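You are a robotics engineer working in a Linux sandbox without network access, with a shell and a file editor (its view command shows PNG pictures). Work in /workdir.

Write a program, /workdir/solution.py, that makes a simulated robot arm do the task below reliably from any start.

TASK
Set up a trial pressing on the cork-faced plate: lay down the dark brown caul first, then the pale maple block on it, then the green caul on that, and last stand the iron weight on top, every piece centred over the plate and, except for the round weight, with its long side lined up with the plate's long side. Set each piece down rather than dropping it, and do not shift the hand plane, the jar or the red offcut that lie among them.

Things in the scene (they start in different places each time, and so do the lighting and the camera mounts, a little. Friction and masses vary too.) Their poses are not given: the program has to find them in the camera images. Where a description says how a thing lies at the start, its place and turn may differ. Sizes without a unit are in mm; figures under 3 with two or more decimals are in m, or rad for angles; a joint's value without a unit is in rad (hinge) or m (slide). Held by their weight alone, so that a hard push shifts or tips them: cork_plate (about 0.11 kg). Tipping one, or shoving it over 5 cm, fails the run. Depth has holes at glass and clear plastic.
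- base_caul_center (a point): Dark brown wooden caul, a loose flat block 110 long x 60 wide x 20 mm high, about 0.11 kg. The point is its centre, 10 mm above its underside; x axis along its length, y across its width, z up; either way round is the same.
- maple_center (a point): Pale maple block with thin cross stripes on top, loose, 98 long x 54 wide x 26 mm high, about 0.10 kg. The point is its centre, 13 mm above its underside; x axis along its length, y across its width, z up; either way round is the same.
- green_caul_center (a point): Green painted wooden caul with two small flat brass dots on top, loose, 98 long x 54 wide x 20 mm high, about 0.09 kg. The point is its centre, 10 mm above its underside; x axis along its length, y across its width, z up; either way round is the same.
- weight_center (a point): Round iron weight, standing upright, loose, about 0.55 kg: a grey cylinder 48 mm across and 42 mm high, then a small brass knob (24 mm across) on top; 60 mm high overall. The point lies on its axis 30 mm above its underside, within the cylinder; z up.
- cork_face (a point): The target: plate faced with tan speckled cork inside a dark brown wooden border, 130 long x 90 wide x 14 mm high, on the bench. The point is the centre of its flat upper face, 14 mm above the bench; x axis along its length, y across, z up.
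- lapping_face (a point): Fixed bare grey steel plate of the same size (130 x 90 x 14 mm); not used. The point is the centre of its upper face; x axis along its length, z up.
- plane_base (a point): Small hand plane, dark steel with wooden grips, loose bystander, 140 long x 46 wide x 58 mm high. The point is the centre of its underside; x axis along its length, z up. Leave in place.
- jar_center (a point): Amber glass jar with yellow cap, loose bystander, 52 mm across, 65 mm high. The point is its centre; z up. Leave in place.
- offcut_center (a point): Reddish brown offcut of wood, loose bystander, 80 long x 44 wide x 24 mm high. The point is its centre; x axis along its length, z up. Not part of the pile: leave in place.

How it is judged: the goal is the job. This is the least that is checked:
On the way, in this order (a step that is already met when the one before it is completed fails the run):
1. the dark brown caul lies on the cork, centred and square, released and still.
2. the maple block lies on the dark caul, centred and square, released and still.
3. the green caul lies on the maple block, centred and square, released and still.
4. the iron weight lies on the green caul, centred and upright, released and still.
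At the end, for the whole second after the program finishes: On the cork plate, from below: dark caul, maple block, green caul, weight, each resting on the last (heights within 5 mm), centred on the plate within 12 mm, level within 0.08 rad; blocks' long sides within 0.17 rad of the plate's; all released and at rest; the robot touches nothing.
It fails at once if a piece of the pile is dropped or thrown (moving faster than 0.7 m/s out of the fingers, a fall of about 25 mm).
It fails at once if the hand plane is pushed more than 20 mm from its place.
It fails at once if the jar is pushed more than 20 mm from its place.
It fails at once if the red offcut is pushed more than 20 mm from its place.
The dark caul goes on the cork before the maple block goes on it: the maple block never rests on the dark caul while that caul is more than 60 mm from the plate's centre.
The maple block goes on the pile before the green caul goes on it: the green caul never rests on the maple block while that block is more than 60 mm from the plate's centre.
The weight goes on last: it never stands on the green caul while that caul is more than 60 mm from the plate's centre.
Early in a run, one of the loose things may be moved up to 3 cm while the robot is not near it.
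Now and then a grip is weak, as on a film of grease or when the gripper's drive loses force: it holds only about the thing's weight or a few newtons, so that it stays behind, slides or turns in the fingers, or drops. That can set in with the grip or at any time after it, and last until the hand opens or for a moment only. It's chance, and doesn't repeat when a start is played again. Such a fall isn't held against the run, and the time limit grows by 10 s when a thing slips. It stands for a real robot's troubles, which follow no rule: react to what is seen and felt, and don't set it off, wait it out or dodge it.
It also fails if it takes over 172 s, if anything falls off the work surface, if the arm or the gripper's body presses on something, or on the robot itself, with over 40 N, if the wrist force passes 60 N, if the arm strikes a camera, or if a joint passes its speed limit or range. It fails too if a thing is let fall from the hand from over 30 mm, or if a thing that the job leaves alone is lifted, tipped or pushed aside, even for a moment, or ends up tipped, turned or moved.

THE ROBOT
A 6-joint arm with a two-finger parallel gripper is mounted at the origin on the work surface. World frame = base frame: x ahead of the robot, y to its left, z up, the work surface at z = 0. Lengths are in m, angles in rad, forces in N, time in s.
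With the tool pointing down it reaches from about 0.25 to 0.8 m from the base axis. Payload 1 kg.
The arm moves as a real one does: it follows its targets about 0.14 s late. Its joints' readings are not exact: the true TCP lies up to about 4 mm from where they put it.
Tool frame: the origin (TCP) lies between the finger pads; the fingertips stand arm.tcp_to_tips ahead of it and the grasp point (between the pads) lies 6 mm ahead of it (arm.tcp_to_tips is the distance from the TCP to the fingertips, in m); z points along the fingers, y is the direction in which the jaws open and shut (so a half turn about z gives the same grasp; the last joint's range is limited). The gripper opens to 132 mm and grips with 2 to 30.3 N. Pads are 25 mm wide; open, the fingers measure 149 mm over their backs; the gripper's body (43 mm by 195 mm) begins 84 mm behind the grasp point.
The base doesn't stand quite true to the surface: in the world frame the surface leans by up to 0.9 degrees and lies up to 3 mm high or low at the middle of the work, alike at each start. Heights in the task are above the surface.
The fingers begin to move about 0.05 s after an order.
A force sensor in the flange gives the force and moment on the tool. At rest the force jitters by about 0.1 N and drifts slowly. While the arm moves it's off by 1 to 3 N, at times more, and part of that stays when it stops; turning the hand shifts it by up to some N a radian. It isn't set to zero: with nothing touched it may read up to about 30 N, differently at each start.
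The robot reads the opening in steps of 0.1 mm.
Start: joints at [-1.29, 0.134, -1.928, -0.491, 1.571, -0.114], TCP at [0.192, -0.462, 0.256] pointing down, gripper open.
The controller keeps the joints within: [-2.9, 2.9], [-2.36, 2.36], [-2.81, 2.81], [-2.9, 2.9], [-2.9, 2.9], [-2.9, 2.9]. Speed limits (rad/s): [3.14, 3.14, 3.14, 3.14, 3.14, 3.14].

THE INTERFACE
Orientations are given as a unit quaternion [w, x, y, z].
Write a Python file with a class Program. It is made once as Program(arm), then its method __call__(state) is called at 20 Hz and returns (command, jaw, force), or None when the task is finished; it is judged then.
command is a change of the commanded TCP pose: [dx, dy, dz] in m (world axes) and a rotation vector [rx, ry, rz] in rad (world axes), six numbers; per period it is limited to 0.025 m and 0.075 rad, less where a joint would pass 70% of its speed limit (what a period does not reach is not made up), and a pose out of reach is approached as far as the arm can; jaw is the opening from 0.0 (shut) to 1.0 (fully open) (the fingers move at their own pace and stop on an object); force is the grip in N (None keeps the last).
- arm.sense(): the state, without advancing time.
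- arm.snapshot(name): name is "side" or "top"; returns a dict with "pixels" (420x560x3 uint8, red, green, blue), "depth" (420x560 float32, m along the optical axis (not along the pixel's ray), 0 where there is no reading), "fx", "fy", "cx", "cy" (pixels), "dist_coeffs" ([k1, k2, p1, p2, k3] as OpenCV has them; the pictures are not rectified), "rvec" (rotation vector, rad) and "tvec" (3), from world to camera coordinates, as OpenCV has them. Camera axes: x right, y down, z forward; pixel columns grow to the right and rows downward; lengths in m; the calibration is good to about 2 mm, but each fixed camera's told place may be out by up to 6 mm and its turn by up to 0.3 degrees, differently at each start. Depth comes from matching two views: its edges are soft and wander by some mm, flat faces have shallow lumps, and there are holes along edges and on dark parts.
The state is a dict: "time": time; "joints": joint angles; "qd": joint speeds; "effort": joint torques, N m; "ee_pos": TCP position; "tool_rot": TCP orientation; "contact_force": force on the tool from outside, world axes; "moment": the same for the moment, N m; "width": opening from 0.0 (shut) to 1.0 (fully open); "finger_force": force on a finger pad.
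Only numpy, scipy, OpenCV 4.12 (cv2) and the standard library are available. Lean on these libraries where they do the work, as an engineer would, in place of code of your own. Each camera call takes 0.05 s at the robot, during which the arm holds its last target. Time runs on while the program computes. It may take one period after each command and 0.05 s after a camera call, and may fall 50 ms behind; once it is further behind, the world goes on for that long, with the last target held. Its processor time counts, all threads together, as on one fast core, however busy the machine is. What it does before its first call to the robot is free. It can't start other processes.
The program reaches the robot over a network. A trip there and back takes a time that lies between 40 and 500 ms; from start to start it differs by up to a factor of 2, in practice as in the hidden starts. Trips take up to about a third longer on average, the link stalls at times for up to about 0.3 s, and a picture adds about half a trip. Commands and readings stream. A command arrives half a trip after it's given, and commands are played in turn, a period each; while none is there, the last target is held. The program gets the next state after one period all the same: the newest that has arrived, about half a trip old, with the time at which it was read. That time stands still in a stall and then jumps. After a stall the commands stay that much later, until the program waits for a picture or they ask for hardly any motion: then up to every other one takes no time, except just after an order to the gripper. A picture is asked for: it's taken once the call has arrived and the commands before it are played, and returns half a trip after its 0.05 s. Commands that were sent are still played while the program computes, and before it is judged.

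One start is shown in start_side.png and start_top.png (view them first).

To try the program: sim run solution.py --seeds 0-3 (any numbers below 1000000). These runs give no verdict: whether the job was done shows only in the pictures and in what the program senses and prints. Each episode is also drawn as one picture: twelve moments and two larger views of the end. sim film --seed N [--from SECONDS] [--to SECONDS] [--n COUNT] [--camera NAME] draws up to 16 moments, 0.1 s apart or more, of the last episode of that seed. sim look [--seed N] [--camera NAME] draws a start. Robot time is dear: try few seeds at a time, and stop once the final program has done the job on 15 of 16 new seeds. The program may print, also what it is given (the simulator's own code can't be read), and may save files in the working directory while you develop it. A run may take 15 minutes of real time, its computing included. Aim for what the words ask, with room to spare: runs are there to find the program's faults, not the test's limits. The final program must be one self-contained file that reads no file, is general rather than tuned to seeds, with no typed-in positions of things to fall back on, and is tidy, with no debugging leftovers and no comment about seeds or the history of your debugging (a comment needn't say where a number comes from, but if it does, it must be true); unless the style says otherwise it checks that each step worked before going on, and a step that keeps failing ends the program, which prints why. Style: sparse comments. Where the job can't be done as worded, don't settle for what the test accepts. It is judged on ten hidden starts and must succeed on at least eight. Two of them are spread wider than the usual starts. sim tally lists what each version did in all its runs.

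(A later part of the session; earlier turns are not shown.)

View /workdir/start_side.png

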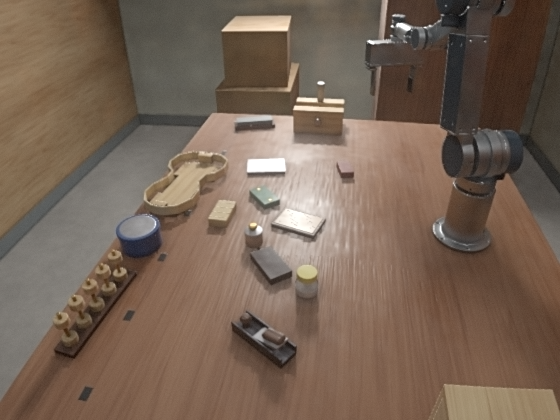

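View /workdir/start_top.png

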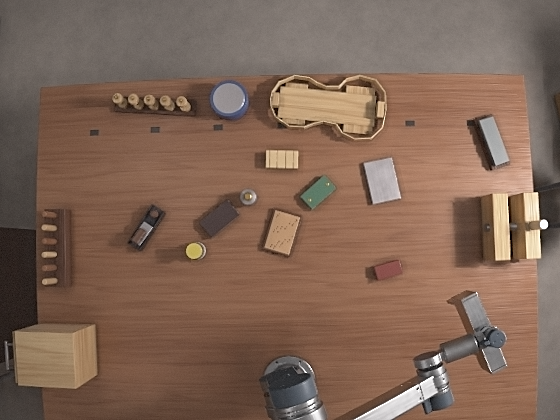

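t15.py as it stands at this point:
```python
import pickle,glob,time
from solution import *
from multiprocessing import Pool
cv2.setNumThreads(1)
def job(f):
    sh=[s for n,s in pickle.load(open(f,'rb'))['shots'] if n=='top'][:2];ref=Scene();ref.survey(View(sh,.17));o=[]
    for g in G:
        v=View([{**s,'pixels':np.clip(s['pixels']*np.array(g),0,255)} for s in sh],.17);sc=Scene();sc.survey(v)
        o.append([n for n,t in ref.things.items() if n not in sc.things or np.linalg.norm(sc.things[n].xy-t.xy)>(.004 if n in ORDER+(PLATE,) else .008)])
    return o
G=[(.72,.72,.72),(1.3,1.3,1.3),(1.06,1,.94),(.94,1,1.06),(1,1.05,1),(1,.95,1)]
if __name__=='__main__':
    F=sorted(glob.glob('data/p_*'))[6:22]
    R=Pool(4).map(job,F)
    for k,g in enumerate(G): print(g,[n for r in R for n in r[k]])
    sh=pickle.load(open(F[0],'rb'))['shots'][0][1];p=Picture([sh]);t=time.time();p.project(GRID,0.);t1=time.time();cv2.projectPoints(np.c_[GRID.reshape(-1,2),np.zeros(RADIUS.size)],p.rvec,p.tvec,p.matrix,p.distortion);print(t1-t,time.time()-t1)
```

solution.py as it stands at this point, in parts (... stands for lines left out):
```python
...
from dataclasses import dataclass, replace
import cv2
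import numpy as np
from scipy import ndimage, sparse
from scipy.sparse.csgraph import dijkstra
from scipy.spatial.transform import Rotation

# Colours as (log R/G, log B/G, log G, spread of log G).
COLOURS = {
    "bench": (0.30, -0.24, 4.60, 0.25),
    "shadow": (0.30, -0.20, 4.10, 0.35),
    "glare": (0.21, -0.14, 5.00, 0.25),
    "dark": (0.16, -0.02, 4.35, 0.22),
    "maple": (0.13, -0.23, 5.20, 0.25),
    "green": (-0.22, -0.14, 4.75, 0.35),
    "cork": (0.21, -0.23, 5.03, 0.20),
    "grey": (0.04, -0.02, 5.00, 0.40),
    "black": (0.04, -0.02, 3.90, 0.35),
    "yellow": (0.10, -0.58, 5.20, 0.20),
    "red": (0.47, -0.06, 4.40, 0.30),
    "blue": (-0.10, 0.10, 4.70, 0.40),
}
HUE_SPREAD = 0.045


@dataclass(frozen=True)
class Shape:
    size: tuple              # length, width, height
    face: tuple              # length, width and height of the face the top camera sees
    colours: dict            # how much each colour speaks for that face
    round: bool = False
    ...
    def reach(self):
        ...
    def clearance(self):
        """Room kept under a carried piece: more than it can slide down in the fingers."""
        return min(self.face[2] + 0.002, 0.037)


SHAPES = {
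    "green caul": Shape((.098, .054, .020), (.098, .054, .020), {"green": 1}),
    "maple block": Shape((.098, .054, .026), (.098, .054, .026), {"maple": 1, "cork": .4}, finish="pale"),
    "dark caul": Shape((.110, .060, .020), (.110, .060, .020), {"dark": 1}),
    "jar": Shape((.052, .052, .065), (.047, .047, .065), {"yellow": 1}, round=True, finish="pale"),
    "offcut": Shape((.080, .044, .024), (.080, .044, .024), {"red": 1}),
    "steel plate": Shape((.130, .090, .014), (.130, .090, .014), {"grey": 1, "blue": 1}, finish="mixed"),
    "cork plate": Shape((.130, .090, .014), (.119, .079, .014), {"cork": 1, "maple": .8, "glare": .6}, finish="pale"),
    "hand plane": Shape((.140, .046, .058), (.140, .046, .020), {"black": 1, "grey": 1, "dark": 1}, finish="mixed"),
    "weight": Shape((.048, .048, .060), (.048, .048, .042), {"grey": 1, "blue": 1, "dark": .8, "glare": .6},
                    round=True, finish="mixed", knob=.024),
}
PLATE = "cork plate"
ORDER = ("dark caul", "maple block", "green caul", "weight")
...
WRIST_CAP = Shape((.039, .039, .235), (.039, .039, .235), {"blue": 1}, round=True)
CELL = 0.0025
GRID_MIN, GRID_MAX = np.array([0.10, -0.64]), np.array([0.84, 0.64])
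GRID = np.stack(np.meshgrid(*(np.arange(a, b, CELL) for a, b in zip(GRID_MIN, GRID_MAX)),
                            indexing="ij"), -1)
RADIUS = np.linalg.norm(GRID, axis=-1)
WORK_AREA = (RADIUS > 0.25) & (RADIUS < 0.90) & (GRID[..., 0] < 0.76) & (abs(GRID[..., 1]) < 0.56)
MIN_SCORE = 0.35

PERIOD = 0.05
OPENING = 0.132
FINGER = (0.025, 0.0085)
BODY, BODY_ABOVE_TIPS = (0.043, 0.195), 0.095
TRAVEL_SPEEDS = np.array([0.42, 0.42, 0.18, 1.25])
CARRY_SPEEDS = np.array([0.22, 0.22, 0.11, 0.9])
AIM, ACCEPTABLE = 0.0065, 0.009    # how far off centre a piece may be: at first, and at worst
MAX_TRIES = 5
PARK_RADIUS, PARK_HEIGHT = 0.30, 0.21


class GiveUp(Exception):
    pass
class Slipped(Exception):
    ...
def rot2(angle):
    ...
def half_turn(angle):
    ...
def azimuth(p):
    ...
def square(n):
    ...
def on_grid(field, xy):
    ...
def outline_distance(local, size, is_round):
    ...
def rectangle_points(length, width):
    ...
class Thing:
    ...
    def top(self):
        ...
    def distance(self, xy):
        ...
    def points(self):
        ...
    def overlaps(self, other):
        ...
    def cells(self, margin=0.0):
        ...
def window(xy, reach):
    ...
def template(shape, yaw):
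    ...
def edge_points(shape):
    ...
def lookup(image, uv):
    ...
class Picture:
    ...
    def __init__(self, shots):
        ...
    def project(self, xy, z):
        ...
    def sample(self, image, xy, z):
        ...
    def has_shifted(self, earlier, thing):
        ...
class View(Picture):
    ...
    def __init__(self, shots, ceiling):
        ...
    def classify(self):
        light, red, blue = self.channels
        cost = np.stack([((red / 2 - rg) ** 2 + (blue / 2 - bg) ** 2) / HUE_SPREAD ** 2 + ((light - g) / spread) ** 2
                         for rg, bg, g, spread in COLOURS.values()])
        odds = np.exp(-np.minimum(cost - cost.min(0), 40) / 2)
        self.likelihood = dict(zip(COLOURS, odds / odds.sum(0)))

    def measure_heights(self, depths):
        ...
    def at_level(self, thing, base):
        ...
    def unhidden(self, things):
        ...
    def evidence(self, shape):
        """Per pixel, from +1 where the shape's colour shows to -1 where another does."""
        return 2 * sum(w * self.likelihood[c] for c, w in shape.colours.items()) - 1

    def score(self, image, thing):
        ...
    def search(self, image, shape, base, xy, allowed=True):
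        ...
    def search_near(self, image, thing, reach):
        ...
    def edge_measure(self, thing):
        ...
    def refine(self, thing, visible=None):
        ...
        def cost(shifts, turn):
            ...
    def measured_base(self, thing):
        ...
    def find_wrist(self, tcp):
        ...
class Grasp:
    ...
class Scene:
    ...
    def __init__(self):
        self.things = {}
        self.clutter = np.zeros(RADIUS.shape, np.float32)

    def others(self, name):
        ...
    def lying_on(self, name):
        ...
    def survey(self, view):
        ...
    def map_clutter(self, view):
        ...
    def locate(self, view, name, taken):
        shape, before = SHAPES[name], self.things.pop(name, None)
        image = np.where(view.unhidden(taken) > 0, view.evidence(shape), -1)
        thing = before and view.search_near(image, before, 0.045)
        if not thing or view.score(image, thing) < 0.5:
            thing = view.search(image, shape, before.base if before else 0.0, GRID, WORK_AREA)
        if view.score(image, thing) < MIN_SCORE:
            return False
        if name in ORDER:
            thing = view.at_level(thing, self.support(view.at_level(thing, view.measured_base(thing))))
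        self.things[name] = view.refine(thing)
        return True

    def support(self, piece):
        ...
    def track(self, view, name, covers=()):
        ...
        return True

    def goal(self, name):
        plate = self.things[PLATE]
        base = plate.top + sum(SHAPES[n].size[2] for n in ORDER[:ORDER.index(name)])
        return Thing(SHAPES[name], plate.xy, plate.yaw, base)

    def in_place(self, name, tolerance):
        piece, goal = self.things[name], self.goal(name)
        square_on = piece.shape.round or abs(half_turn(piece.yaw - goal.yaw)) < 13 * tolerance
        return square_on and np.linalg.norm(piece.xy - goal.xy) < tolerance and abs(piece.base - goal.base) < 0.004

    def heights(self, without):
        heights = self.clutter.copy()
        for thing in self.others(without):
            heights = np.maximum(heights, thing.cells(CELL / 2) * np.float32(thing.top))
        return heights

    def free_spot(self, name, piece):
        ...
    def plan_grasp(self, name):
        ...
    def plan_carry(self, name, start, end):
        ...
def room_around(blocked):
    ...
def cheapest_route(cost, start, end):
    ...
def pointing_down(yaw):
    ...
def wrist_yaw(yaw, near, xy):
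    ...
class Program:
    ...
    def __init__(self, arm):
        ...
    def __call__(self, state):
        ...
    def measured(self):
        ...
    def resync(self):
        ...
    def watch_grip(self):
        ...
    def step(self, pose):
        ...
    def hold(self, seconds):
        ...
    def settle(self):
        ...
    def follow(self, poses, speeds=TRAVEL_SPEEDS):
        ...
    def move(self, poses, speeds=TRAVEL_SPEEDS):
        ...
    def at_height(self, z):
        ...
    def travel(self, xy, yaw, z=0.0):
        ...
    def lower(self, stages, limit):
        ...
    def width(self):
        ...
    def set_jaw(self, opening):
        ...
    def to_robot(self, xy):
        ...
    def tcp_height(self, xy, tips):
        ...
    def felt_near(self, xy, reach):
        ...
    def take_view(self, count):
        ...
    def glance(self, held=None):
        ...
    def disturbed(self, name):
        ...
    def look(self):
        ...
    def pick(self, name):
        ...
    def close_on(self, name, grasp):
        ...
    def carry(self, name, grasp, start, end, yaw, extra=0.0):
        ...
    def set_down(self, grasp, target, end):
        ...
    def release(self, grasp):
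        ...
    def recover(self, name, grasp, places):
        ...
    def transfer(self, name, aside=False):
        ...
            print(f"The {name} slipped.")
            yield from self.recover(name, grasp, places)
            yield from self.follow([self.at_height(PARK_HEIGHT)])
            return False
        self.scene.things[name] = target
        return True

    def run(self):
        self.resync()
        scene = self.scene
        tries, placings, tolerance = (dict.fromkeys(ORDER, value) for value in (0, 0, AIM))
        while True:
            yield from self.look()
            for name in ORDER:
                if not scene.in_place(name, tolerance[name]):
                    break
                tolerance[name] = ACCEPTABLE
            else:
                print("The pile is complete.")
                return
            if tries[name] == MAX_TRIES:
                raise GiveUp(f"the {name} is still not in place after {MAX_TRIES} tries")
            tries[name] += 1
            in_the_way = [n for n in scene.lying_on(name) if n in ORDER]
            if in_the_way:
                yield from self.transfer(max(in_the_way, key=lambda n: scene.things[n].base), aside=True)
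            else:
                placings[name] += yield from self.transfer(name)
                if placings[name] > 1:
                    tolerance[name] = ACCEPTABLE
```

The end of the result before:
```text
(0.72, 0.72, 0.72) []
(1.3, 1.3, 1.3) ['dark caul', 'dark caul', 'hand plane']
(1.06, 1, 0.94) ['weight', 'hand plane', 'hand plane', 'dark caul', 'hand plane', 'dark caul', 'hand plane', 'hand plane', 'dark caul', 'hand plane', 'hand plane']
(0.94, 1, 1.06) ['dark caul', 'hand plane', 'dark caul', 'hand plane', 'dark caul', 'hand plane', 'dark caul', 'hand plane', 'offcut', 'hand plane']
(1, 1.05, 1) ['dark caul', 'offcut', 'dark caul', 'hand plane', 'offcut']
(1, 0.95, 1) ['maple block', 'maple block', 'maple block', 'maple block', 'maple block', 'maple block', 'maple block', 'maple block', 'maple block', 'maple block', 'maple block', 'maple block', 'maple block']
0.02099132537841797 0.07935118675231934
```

```bash
cd /workdir; sed -i 's/"maple": 1, "cork": .4/"maple": 1, "cork": .7/' solution.py; sed -i 's/o.append(\[n for n,t/o.append([(n[:5],round(np.linalg.norm(sc.things[n].xy-t.xy)*1e3) if n in sc.things else None) for n,t/' t15.py; OMP_NUM_THREADS=1 OPENBLAS_NUM_THREADS=1 python3 t15.py; sed -i 's/p,_,_=edge_points/p,_=edge_points/' t1.py; python3 t1.py | head -9; python3 t5.py 953519547 950642777 209728710 950419057
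```

```text
(0.72, 0.72, 0.72) []
(1.3, 1.3, 1.3) [('dark ', None), ('dark ', None), ('hand ', 672)]
(1.06, 1, 0.94) [('weigh', None), ('hand ', None), ('hand ', None), ('dark ', None), ('hand ', None), ('dark ', None), ('hand ', None), ('hand ', None), ('dark ', None), ('hand ', None), ('hand ', None)]
(0.94, 1, 1.06) [('dark ', None), ('hand ', 554), ('dark ', None), ('hand ', 823), ('dark ', None), ('hand ', 208), ('dark ', 669), ('hand ', 657), ('offcu', None), ('hand ', 10)]
(1, 1.05, 1) [('dark ', None), ('offcu', None), ('dark ', None), ('hand ', 657), ('offcu', None)]
(1, 0.95, 1) [('maple', None), ('maple', None), ('maple', None), ('maple', None), ('maple', None), ('maple', None), ('maple', None), ('maple', None), ('maple', None), ('maple', None), ('maple', None)]
0.01349020004272461 0.05758953094482422
green caul min [ 0.698  0.037 -0.007  0.25 ] mean [ 0.809  0.063 -0.001  1.537] max [0.891 0.104 0.003 3.675] 27
maple block min [ 0.684  0.24  -0.006  0.   ] mean [ 0.776  0.288 -0.001  0.882] max [0.831 0.331 0.006 1.476] 20
dark caul min [ 0.619  0.155 -0.005  0.515] mean [ 0.793  0.253 -0.001  2.168] max [0.853 0.345 0.006 4.264] 17
jar min [ 0.332  0.039 -0.009  3.373] mean [ 0.456  0.084 -0.003  5.656] max [0.561 0.14  0.004 8.549] 18
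offcut min [ 0.67   0.001 -0.005  1.142] mean [ 0.786  0.011 -0.001  2.68 ] max [0.855 0.04  0.004 5.955] 14
steel plate min [ 0.878  0.216 -0.004  0.2  ] mean [ 0.909  0.23  -0.     1.026] max [0.93  0.245 0.003 1.818] 10
cork plate min [ 0.647  0.169 -0.005  0.2  ] mean [ 0.754  0.254 -0.001  0.94 ] max [0.792 0.355 0.003 1.701] 29
hand plane min [0.418 0.187 0.002 0.492] mean [0.622 0.243 0.007 3.123] max [0.745 0.312 0.015 6.   ] 27
weight min [ 0.496  0.002 -0.     0.283] mean [0.637 0.07  0.004 1.319] max [0.718 0.117 0.011 3.363] 11
[0.66][0.66][0.79][0.39]dark [3.1 0.7] mapl [1.7 0.3] gree [-1.9  1.3] weig [ 3.  -0.9] 
[][0.73][0.65][0.67][0.73]dark [1.4 1.8] mapl [1.2 1.1] gree [3.5 2.9] weig [ 0.9 -0.4] 
[0.62][0.69][0.71][0.74][0.89][0.45]dark [-0.2 -3.9] mapl [0. 0.] mapl [-0.3 -0.4] gree [-4.1 -1.9] gree [-4.1 -1.9] weig [-0.8 -1. ] 
[0.55][0.77][0.59][0.74][0.2]dark [4.1 2.9] dark [1.7 2.2] mapl [3.3 1.9] gree [-1.4  3.6] weig [5.9 1.5]
```

```bash
cd /workdir; python3 - <<'E'
s=open('solution.py').read()
def rep(a,b):
    global s
    assert s.count(a)==1,a
    s=s.replace(a,b)
rep('''        light, red, blue = self.channels
''','''        # The bench's own colour varies too, so only part of its deviation is put down to the light.
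        middle = GRID[::8, ::8][WORK_AREA[::8, ::8]]
        light, red, blue = (c - 0.6 * (np.median(self.sample(c, middle, 0.0)) - usual)
                            for c, usual in zip(self.channels, USUAL_BENCH))
''')
rep("HUE_SPREAD = 0.045\n","HUE_SPREAD = 0.045\nUSUAL_BENCH = (4.71, 0.58, -0.48)    # in a Picture's channels\n")
rep('"dark": (0.16, -0.02, 4.35, 0.22)','"dark": (0.15, -0.02, 4.42, 0.28)')
rep('{"dark": 1})','{"dark": 1, "grey": .35})')
open('solution.py','w').write(s)
t=open('t15.py').read()
t=t.replace("np.clip(s['pixels']*np.array(g),0,255)","mod(s['pixels'],g)").replace("def job","def mod(p,g):\n    if len(g)==3: return np.clip(p*np.array(g),0,255)\n    w=np.exp(-((np.arange(560)-400)/70.)**2)[None,:,None]\n    return np.clip(((p/255.)**2.2+g[0]*w)**(1/2.2)*255,0,255)\ndef job").replace("(1,.95,1)]","(1,.95,1),(.05,),(.1,)]").replace("[6:22]","[6:30]")
open('t15.py','w').write(t)
E
OMP_NUM_THREADS=1 OPENBLAS_NUM_THREADS=1 python3 t15.py;  python3 t1.py | head -9; python3 t5.py 953519547 950642777 209728710 950419057
```

```text
(0.72, 0.72, 0.72) []
(1.3, 1.3, 1.3) []
(1.06, 1, 0.94) []
(0.94, 1, 1.06) []
(1, 1.05, 1) []
(1, 0.95, 1) []
(0.05,) [('dark ', 20), ('dark ', 6), ('dark ', None), ('hand ', 659), ('dark ', 173), ('hand ', 182), ('dark ', None), ('cork ', None)]
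(0.1,) [('offcu', None), ('cork ', None), ('dark ', None), ('offcu', None), ('dark ', None), ('dark ', 21), ('dark ', 16), ('dark ', 7), ('offcu', None), ('cork ', None), ('dark ', 24), ('dark ', 11), ('dark ', None), ('hand ', 656), ('dark ', None), ('offcu', None), ('offcu', None), ('jar', None), ('dark ', None), ('dark ', None), ('cork ', None)]
0.007946491241455078 0.03276824951171875
green caul min [ 0.705  0.03  -0.007  0.25 ] mean [ 0.814  0.064 -0.001  1.52 ] max [0.886 0.099 0.003 3.675] 27
maple block min [ 0.693  0.236 -0.006  0.   ] mean [ 0.778  0.286 -0.001  0.882] max [0.829 0.341 0.006 1.476] 20
dark caul min [ 0.726  0.241 -0.005  0.515] mean [ 0.8    0.31  -0.001  1.99 ] max [0.854 0.399 0.006 4.206] 14
jar min [ 0.301  0.041 -0.009  3.373] mean [ 0.455  0.084 -0.003  5.649] max [0.554 0.12  0.004 8.549] 7
offcut min [ 0.687  0.002 -0.005  1.142] mean [ 0.79   0.011 -0.001  2.68 ] max [0.861 0.04  0.004 5.955] 21
steel plate min [ 0.799  0.2   -0.004  0.2  ] mean [0.902 0.228 0.    1.07 ] max [0.928 0.246 0.003 2.041] 2
cork plate min [ 0.607  0.172 -0.005  0.2  ] mean [ 0.748  0.255 -0.     0.959] max [0.811 0.348 0.003 1.701] 29
hand plane min [0.446 0.181 0.002 0.492] mean [0.628 0.244 0.007 3.071] max [0.773 0.313 0.015 6.   ] 27
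weight min [ 0.538  0.001 -0.     0.283] mean [0.639 0.069 0.004 1.378] max [0.719 0.109 0.011 3.363] 11
[0.72][0.66][0.79][0.4]dark [3.1 0.7] mapl [1.7 0.3] gree [-1.9  1.3] weig [ 2.8 -1.1] 
[][0.74][0.65][0.67][0.73]dark [1.5 1.8] mapl [1.2 1.1] gree [3.5 2.9] weig [ 0.9 -0.4] 
[0.68][0.68][0.67][0.74][0.87][0.45]dark [-0.2 -3.9] mapl [0. 0.] mapl [-0.3 -0.4] gree [-4.1 -1.9] gree [-4.1 -1.9] weig [-0.8 -1. ] 
[0.55][0.75][0.59][0.75][0.2]dark [4.1 2.9] dark [1.7 2.2] mapl [3.3 1.9] gree [-1.4  3.6] weig [5.9 1.5]
```

```bash
cd /workdir; python3 - <<'E'
s=open('solution.py').read()
a="        return 2 * sum(w * self.likelihood[c] for c, w in shape.colours.items()) - 1\n"
assert a in s
s=s.replace(a,"        raised = np.clip(self.height / 0.008, 0, 1)\n        return 2 * raised * sum(w * self.likelihood[c] for c, w in shape.colours.items()) - 1\n").replace("colour shows to -1 where another does.","colour stands above the bench down to -1.")
open('solution.py','w').write(s)
E
OMP_NUM_THREADS=1 OPENBLAS_NUM_THREADS=1 python3 t15.py;  python3 t1.py | head -9; for s in $(seq 500 535); do sim look --seed $s --camera top >/dev/null; done; python3 -c "
import cv2,numpy as np
ims=[cv2.imread(f'pics/look_{i}.png')[110:310,150:490] for i in range(500,536)]
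cv2.imwrite('m.png',np.vstack([np.hstack(ims[i:i+6]) for i in range(0,36,6)]))"
```

View /workdir/m.png

```text
(0.72, 0.72, 0.72) []
(1.3, 1.3, 1.3) []
(1.06, 1, 0.94) []
(0.94, 1, 1.06) []
(1, 1.05, 1) []
(1, 0.95, 1) []
(0.05,) [('dark ', 10), ('dark ', None), ('hand ', 656), ('dark ', 173), ('hand ', 165)]
(0.1,) [('offcu', None), ('cork ', 21), ('dark ', None), ('offcu', None), ('dark ', None), ('dark ', 7), ('offcu', None), ('dark ', None), ('hand ', 655), ('dark ', None), ('offcu', None), ('offcu', None), ('jar', None), ('dark ', None), ('dark ', None)]
0.010283946990966797 0.03787541389465332
green caul min [ 0.703  0.03  -0.007  0.25 ] mean [ 0.809  0.063 -0.001  1.619] max [0.883 0.099 0.003 3.675] 27
maple block min [ 0.694  0.24  -0.006  0.   ] mean [ 0.788  0.296 -0.001  0.893] max [0.836 0.351 0.006 1.476] 18
dark caul min [ 0.706  0.236 -0.005  0.515] mean [ 0.796  0.306 -0.001  2.178] max [0.846 0.398 0.006 4.206] 14
jar min [ 0.312  0.041 -0.009  3.032] mean [ 0.466  0.078 -0.003  5.612] max [0.561 0.117 0.004 8.549] 18
offcut min [ 0.696  0.002 -0.005  1.142] mean [ 0.79   0.01  -0.001  2.552] max [0.856 0.035 0.004 5.955] 21
steel plate min [ 0.795  0.198 -0.004  0.2  ] mean [0.879 0.224 0.    1.145] max [0.921 0.243 0.003 2.041] 18
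cork plate min [ 0.625  0.152 -0.005  0.2  ] mean [ 0.746  0.198 -0.     1.004] max [0.81  0.26  0.003 2.05 ] 29
hand plane min [0.446 0.151 0.002 0.492] mean [0.626 0.241 0.007 3.13 ] max [0.778 0.322 0.015 5.7  ] 27
weight min [ 0.552  0.001 -0.     0.283] mean [0.646 0.046 0.004 1.299] max [0.72  0.106 0.011 3.363] 11
[ WARN:0@0.007] global loadsave.cpp:275 findDecoder imread_('pics/look_500.png'): can't open/read file: check file path/integrity
Traceback (most recent call last):
  File "<string>", line 3, in <module>
    ims=[cv2.imread(f'pics/look_{i}.png')[110:310,150:490] for i in range(500,536)]
         ~~~~~~~~~~~~~~~~~~~~~~~~~~~~~~~~^^^^^^^^^^^^^^^^^
TypeError: 'NoneType' object is not subscriptable
```

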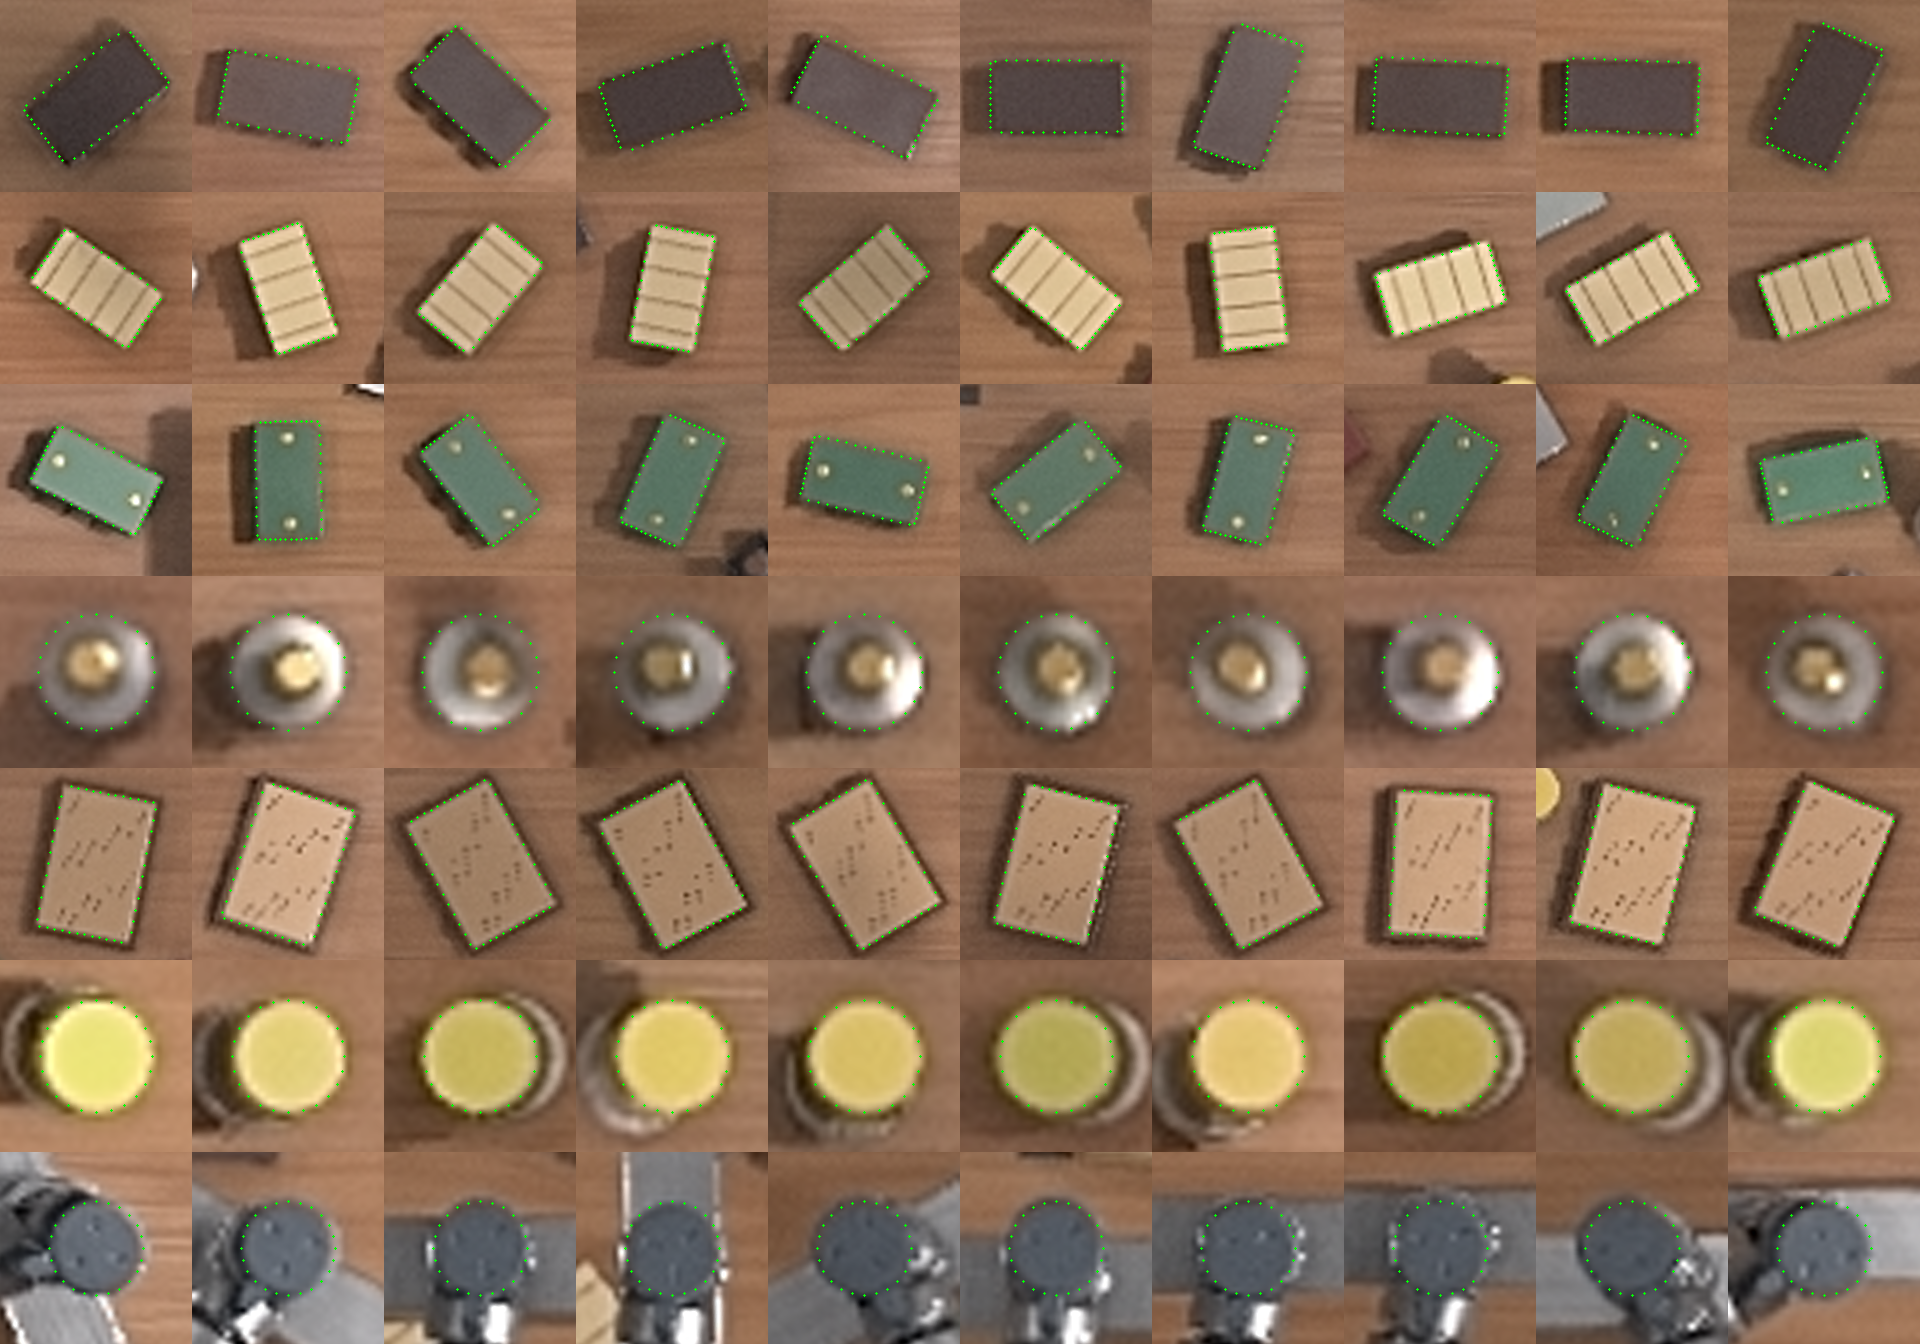

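```bash
cd /workdir; python3 -c "
import cv2,numpy as np,glob,os
F=sorted(glob.glob('pics/look_*'),key=os.path.getmtime)[-36:];print(len(F),F[0])
ims=[cv2.imread(f)[110:310,150:490] for f in F]
cv2.imwrite('m.png',np.vstack([np.hstack(ims[i:i+6]) for i in range(0,36,6)]))"
```

View /workdir/m.png

```text
36 pics/look_7.png
```

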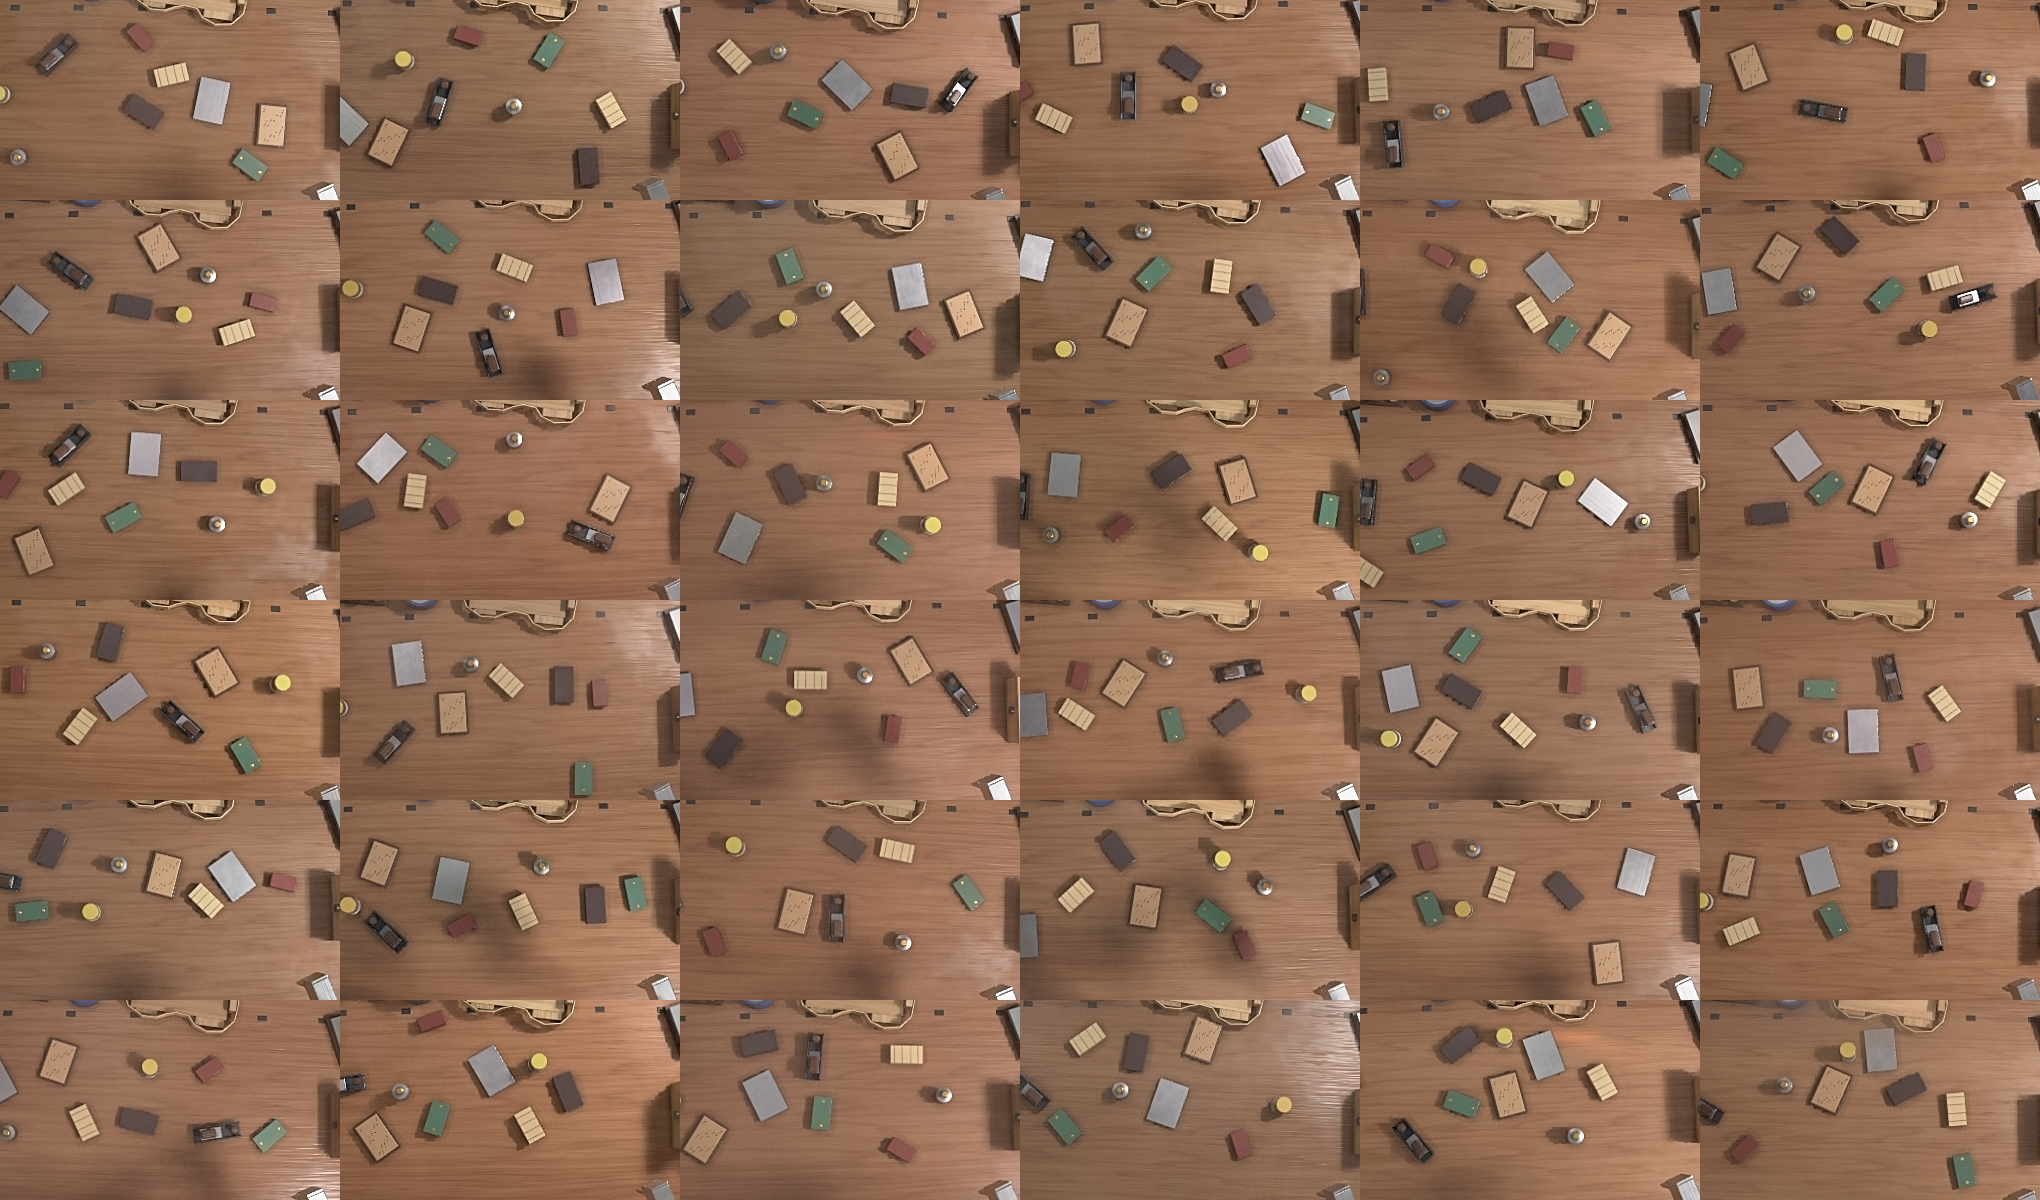

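```bash
cd /workdir; python3 - <<'E'
s=open('solution.py').read()
def rep(a,b):
    global s
    assert s.count(a)==1,a
    s=s.replace(a,b)
rep('''                print("The pile is complete.")
''','''                print("The pile is complete.")
                self.report()
''')
rep('''    def run(self):
''','''    def report(self):
        for name, thing in self.scene.things.items():
            if name in ORDER:
                off, turn = self.scene.misfit(name)
                print(f"  {name}: {off * 1000:.1f} mm off centre, {turn:.2f} rad off square")
            elif (way := np.linalg.norm(thing.xy - self.scene.first_seen[name])) > 0.005:
                print(f"  {name}: {way * 1000:.0f} mm from where it was first seen")

    def run(self):
''')
i=s.index("    def in_place");j=s.index("    def heights")
s=s[:i]+'''    def misfit(self, name):
        piece, plate = self.things[name], self.things[PLATE]
        turn = 0.0 if piece.shape.round else abs(half_turn(piece.yaw - plate.yaw))
        return np.linalg.norm(piece.xy - plate.xy), turn

    def in_place(self, name, tolerance):
        resting = abs(self.things[name].base - self.goal(name).base) < 0.004
        return resting and np.all(np.less(self.misfit(name), tolerance))

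'''+s[j:]
rep("AIM, ACCEPTABLE = 0.0065, 0.009    # how far off centre a piece may be: at first, and at worst","# How far off centre and off square a piece may be: at first, and at worst.\nAIM, ACCEPTABLE = (0.0065, 0.085), (0.009, 0.12)")
rep("        self.things = {}\n","        self.things = {}\n        self.first_seen = {}\n")
rep("        self.things[name] = view.refine(thing)\n","        self.things[name] = view.refine(thing)\n        self.first_seen.setdefault(name, self.things[name].xy)\n")
open('solution.py','w').write(s)
E
sed -n 345,600p solution.py; sim run solution.py --seeds 100-107
```

```text
        shift, turn = np.zeros(2), 0.0
        for step, count in ((0.002, 4), (0.0007, 2), (0.00025, 2)):
            shifts = shift + square(count).reshape(-1, 2) * step
            turns = [0.0] if thing.shape.round else turn + np.arange(-3, 4) * step * 20
            costs = np.array([cost(shifts, t) for t in turns])
            i, j = np.unravel_index(costs.argmin(), costs.shape)
            shift, turn = shifts[j], turns[i]
        return replace(thing, xy=thing.xy + shift, yaw=thing.yaw + turn)

    def measured_base(self, thing):
        points = thing.xy + (thing.points() - thing.xy) * 0.6
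        face = thing.shape.face[2]
        return float(np.median(self.sample(self.height, points, thing.base + face))) - face

    def find_wrist(self, tcp):
        """Where this camera sees the tool axis, or None. The cap is the bluest thing up there."""
        cap = Thing(WRIST_CAP, tcp[:2], base=tcp[2])
        blueness = np.where(self.height > cap.top - 0.06, self.channels[2] - self.channels[1], -1)
        peak = np.percentile(self.sample(blueness, cap.xy + square(14) * CELL, cap.top), 92)
        image = np.clip(1 + 10 * (blueness - peak), -1, 1).astype(np.float32)
        cap = self.search_near(image, cap, 0.03)
        return self.refine(cap).xy if self.score(image, cap) > MIN_SCORE else None


@dataclass(frozen=True)
class Grasp:
    xy: np.ndarray
    yaw: float
    width: float
    gap: float           # between each open pad and the piece
    tips: float          # fingertips above the piece's underside


class Scene:
    """What lies where on the bench, and the plans that follow from it."""

    def __init__(self):
        self.things = {}
        self.first_seen = {}
        self.clutter = np.zeros(RADIUS.shape, np.float32)

    def others(self, name):
        return [thing for other, thing in self.things.items() if other != name]

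    def lying_on(self, name):
        below = self.things[name]
        return [other for other, thing in self.things.items()
                if other != name and thing.base > below.base + 0.004 and thing.overlaps(below)]

    def survey(self, view):
        """Locate everything from a picture with the arm out of the way."""
        known = sorted(self.things, key=lambda name: -self.things[name].base)
        found = []
        for name in SHAPES:
            if name not in known and self.locate(view, name, found):
                found.append(self.things[name])
        for name in known:
            thing = self.things[name]
            hidden = view.sample(view.clear, thing.points(), thing.top).mean() < 0.85
            if hidden or self.lying_on(name):
                self.track(view, name)
            else:
                self.locate(view, name, [])
        self.map_clutter(view)

    def map_clutter(self, view):
        """Heights of everything else; depth flattens thin walls, so these are padded."""
        height = view.sample(view.height * view.clear, GRID, 0.03)
        for thing in self.things.values():
            height[thing.cells(0.012 + 0.3 * thing.top)] = 0
        solid = ndimage.binary_propagation(ndimage.binary_opening(height > 0.016), mask=height > 0.008)
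        self.clutter = solid * np.maximum(height + 0.01, 0.04)

    def locate(self, view, name, taken):
        shape, before = SHAPES[name], self.things.pop(name, None)
        image = np.where(view.unhidden(taken) > 0, view.evidence(shape), -1)
        thing = before and view.search_near(image, before, 0.045)
        if not thing or view.score(image, thing) < 0.5:
            thing = view.search(image, shape, before.base if before else 0.0, GRID, WORK_AREA)
        if view.score(image, thing) < MIN_SCORE:
            return False
        if name in ORDER:
            thing = view.at_level(thing, self.support(view.at_level(thing, view.measured_base(thing))))
        self.things[name] = view.refine(thing)
        self.first_seen.setdefault(name, self.things[name].xy)
        return True

    def support(self, piece):
        """Height of what a piece rests on, given its roughly measured height."""
        under = [t for t in self.things.values() if t.top < piece.base + 0.013 and piece.overlaps(t)]
        if not under:
            return 0.0
        highest = max(under, key=lambda t: t.top)
        if highest.distance(piece.xy) < 0:
            return highest.top
        return float(np.clip(piece.base, 0, highest.top))

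    def track(self, view, name, covers=()):
        """Keep a partly hidden thing's pose unless another fits clearly better; True if it moved."""
        before = self.things[name]
        visible = view.unhidden([*covers, *(self.things[n] for n in self.lying_on(name))])
        image = view.evidence(before.shape) * visible
        thing = view.search_near(image, before, 0.045)
        if view.score(image, thing) < max(view.score(image, before) + 0.12, MIN_SCORE):
            return False
        thing = view.refine(thing, visible)
        if np.linalg.norm(thing.xy - before.xy) < 0.005 and abs(half_turn(thing.yaw - before.yaw)) < 0.1:
            return False
        self.things[name] = thing
        return True

    def goal(self, name):
        plate = self.things[PLATE]
        base = plate.top + sum(SHAPES[n].size[2] for n in ORDER[:ORDER.index(name)])
        return Thing(SHAPES[name], plate.xy, plate.yaw, base)

    def misfit(self, name):
        piece, plate = self.things[name], self.things[PLATE]
        turn = 0.0 if piece.shape.round else abs(half_turn(piece.yaw - plate.yaw))
        return np.linalg.norm(piece.xy - plate.xy), turn

    def in_place(self, name, tolerance):
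        resting = abs(self.things[name].base - self.goal(name).base) < 0.004
        return resting and np.all(np.less(self.misfit(name), tolerance))

    def heights(self, without):
        heights = self.clutter.copy()
        for thing in self.others(without):
            heights = np.maximum(heights, thing.cells(CELL / 2) * np.float32(thing.top))
        return heights

    def free_spot(self, name, piece):
        """The piece on bare bench, as near as there is room for it and the fingers."""
        room = room_around(self.heights(name) > 0)
        free = (room > piece.shape.reach + 0.015) & WORK_AREA & (RADIUS > 0.35) & (RADIUS < 0.71)
        if not free.any():
            raise GiveUp(f"no room to put the {name} aside")
        spots = GRID[free]
        return replace(piece, xy=spots[np.linalg.norm(spots - piece.xy, axis=1).argmin()], base=0.0)

    def plan_grasp(self, name):
        """The grasp with most room for the fingers, preferably across the middle."""
        piece, heights = self.things[name], self.heights(name)
        length, width = piece.shape.size[:2]
        if piece.shape.round:
            levels = (0.010, 0.022)
            options = [(azimuth(piece.xy) + turn, width, 0.0, 0.0005 * abs(turn))
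                       for turn in np.radians(np.arange(-90, 90, 10))]
        else:
            levels = (0.005, 0.010)
            options = [(piece.yaw, width, shift, 0.25 * abs(shift)) for shift in np.arange(-4, 5) * 0.006]
            options.append((piece.yaw + np.pi / 2, length, 0.0, 0.002))
        finger, body = rectangle_points(*FINGER), rectangle_points(*BODY)
        plans = []
        for rank, tips in enumerate(levels):
            finger_room = room_around(heights > piece.base + tips - 0.003)
            body_room = room_around(heights > piece.base + tips + BODY_ABOVE_TIPS - 0.012)
            for yaw, span, shift, penalty in options:
                axes = rot2(yaw).T
                xy = piece.xy + shift * axes[0]
                for gap in (0.010, 0.008, 0.006, 0.0045):
                    side = (0, span / 2 + gap + FINGER[1] / 2)
                    room = min(gap, on_grid(finger_room, xy + np.vstack([finger + side, finger - side]) @ axes).min(),
                               on_grid(body_room, xy + body @ axes).min())
                    if room > 0.002:
                        plans.append((room - penalty - 0.003 * rank, Grasp(xy, yaw, span, gap, tips)))
        if not plans:
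            raise GiveUp(f"no room for the fingers around the {name}")
        return max(plans, key=lambda plan: plan[0])[1]

    def plan_carry(self, name, start, end):
        """A low route round other things: points, and the underside's height at each."""
        reach = SHAPES[name].reach
        heights = self.heights(name)
        n = int((reach + 0.03) / CELL)
        disc = cv2.getStructuringElement(cv2.MORPH_ELLIPSE, (2 * n + 1, 2 * n + 1))
        under_body = ndimage.maximum_filter(heights, int(BODY[1] / CELL) + 8) - BODY_ABOVE_TIPS
        below = np.maximum(cv2.dilate(heights, disc), under_body)
        above_something = np.clip(1.3 - room_around(heights > 0) / reach, 0, 1)
        cost = 1 + below / 0.04 + 6 * above_something + 100 * ((RADIUS < 0.32) | (RADIUS > 0.76))
        route = cheapest_route(cost, start, end)
        along = np.r_[0, np.cumsum(np.linalg.norm(np.diff(route, axis=0), axis=1))]
        ramps = on_grid(below, route) - 0.6 * abs(along[:, None] - along)
        return route, ramps.max(1) + SHAPES[name].clearance


def room_around(blocked):
    return cv2.distanceTransform((~blocked).astype(np.uint8), cv2.DIST_L2, cv2.DIST_MASK_PRECISE) * CELL


def cheapest_route(cost, start, end):
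    cost, nodes = cost[::6, ::6], GRID[::6, ::6].reshape(-1, 2)
    index = np.arange(cost.size).reshape(cost.shape)
    pairs = [(index[:-1], index[1:]), (index[:, :-1], index[:, 1:]),
             (index[:-1, :-1], index[1:, 1:]), (index[:-1, 1:], index[1:, :-1])]
    a, b = (np.concatenate([pair[k].ravel() for pair in pairs]) for k in (0, 1))
    weights = np.linalg.norm(nodes[a] - nodes[b], axis=1) * (cost.flat[a] + cost.flat[b])
    first, last = (np.linalg.norm(nodes - p, axis=1).argmin() for p in (start, end))
    graph = sparse.csr_matrix((weights, (a, b)), shape=(cost.size, cost.size))
    towards = dijkstra(graph, directed=False, indices=last, return_predecessors=True)[1]
    path = [first]
    while path[-1] != last:
        path.append(towards[path[-1]])
    route = np.vstack([[start] * 5, nodes[path[1:-1]], [end] * 5])
    return ndimage.gaussian_filter1d(route, 1.5, axis=0, mode="nearest", radius=4)


def pointing_down(yaw):
    return Rotation.from_euler("xz", [np.pi, yaw])


def wrist_yaw(yaw, near, xy):
    """The equivalent of a jaw direction closest to `near` that the last joint reaches at xy."""
    options = near + half_turn(yaw - near) + np.pi * np.array([0, -1, 1])
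    return min((y for y in options if abs(y - azimuth(xy)) < 2.4), key=lambda y: abs(y - near))


class Program:
    """Every action is a generator that yields one command per period."""

    def __init__(self, arm):
        self.arm = arm
        self.scene = Scene()
        self.state = self.pose = self.attitude = None
        self.fresh = True
        self.jaw, self.force = 1.0, 15.0
        self.held_width = None   # set while a piece is in the fingers
        self.least_force = 0.0
        self.firm_at = 0.0
        self.sightings = []      # (TCP position, the camera's error there)
        self.touches = []        # (position, height of the bench there)
        self.slope = np.zeros(2)
        self.side = None         # the side camera's picture at the last survey
        self.doubted = set()
        self.steps = self.run()

    def __call__(self, state):
        self.fresh = self.state is None or state["time"] > self.state["time"]
        self.state = state
        try:
            command = next(self.steps, None)
        except GiveUp as reason:
            print(f"Stopped: {reason}.")
            return None
        return None if command is None else (command, self.jaw, self.force)

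    # Motion. A pose is the TCP's (x, y, z, yaw) with the tool pointing down.

    def measured(self):
        attitude = Rotation.from_quat(self.state["tool_rot"], scalar_first=True)
        return np.r_[self.state["ee_pos"], azimuth(attitude.apply([1, 0, 0]))], attitude

    def resync(self):
        pose, self.attitude = self.measured()
        if self.pose is not None:
            pose[3] = self.pose[3] + half_turn(pose[3] - self.pose[3])
seed 100: ran (102.77 s, 4.97 s of it while the program computed)
  peaks (forces smoothed over 0.04 s; joint_speed as a share of its limit): {'wrist_N': 15.22, 'joint_speed': 0.39}
  printed:
    The weight slipped.
    The pile is complete.
      dark caul: 1.7 mm off centre, 0.00 rad off square
      maple block: 1.1 mm off centre, 0.01 rad off square
      green caul: 0.6 mm off centre, 0.00 rad off square
      weight: 0.8 mm off centre, 0.00 rad off square
      hand plane: 8 mm from where it was first seen
seed 101: ran (97.42 s, 4.29 s of it while the program computed)
  peaks (forces smoothed over 0.04 s; joint_speed as a share of its limit): {'wrist_N': 14.24, 'joint_speed': 0.39}
  printed:
    Poor grip on the dark caul: 60 mm, 6 N.
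    The pile is complete.
      cork plate: 29 mm from where it was first seen
      dark caul: 1.5 mm off centre, 0.00 rad off square
      maple block: 1.2 mm off centre, 0.00 rad off square
      green caul: 1.8 mm off centre, 0.00 rad off square
      weight: 0.9 mm off centre, 0.00 rad off square
seed 102: ran (111.65 s, 4.86 s of it while the program computed)
  peaks (forces smoothed over 0.04 s; joint_speed as a share of its limit): {'wrist_N': 21.91, 'joint_speed': 0.42}
  printed:
    The pile is complete.
      dark caul: 3.1 mm off centre, 0.00 rad off square
      maple block: 2.5 mm off centre, 0.01 rad off square
      green caul: 1.8 mm off centre, 0.00 rad off square
      weight: 4.0 mm off centre, 0.00 rad off square
seed 103: ran (100.49 s, 4.35 s of it while the program computed)
  peaks (forces smoothed over 0.04 s; joint_speed as a share of its limit): {'wrist_N': 21.24, 'joint_speed': 0.4}
  printed:
    The pile is complete.
      dark caul: 3.4 mm off centre, 0.01 rad off square
      maple block: 2.5 mm off centre, 0.01 rad off square
      green caul: 5.0 mm off centre, 0.00 rad off square
      weight: 2.9 mm off centre, 0.00 rad off square
seed 104: ran (87.48 s, 4.22 s of it while the program computed)
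  peaks (forces smoothed over 0.04 s; joint_speed as a share of its limit): {'wrist_N': 12.67, 'joint_speed': 0.4}
  printed:
    The pile is complete.
      dark caul: 0.8 mm off centre, 0.02 rad off square
      maple block: 1.7 mm off centre, 0.00 rad off square
      green caul: 2.0 mm off centre, 0.00 rad off square
      weight: 1.3 mm off centre, 0.00 rad off square
seed 105: ran (89.9 s, 4.12 s of it while the program computed)
  peaks (forces smoothed over 0.04 s; joint_speed as a share of its limit): {'wrist_N': 16.6, 'joint_speed': 0.42}
  printed:
    The pile is complete.
      dark caul: 4.2 mm off centre, 0.04 rad off square
      maple block: 3.5 mm off centre, 0.00 rad off square
      green caul: 5.8 mm off centre, 0.01 rad off square
      weight: 5.3 mm off centre, 0.00 rad off square
seed 106: ran (91.73 s, 4.32 s of it while the program computed)
  peaks (forces smoothed over 0.04 s; joint_speed as a share of its limit): {'wrist_N': 15.2, 'joint_speed': 0.45}
  printed:
    The pile is complete.
      dark caul: 1.2 mm off centre, 0.01 rad off square
      maple block: 1.2 mm off centre, 0.00 rad off square
      green caul: 2.5 mm off centre, 0.01 rad off square
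      weight: 1.0 mm off centre, 0.00 rad off square
seed 107: ran (90.48 s, 4.22 s of it while the program computed)
  peaks (forces smoothed over 0.04 s; joint_speed as a share of its limit): {'wrist_N': 12.92, 'joint_speed': 0.41}
  printed:
    The pile is complete.
      cork plate: 21 mm from where it was first seen
      dark caul: 0.9 mm off centre, 0.02 rad off square
      maple block: 1.2 mm off centre, 0.02 rad off square
      green caul: 1.6 mm off centre, 0.00 rad off square
      weight: 0.7 mm off centre, 0.00 rad off square
seed 100 drawn, picture: /workdir/pics/film_52_100.png
seed 101 drawn, picture: /workdir/pics/film_52_101.png
seed 102 drawn, picture: /workdir/pics/film_52_102.png
seed 103 drawn, picture: /workdir/pics/film_52_103.png
seed 104 drawn, picture: /workdir/pics/film_52_104.png
seed 105 drawn, picture: /workdir/pics/film_52_105.png
seed 106 drawn, picture: /workdir/pics/film_52_106.png
seed 107 drawn, picture: /workdir/pics/film_52_107.png
8 run
```

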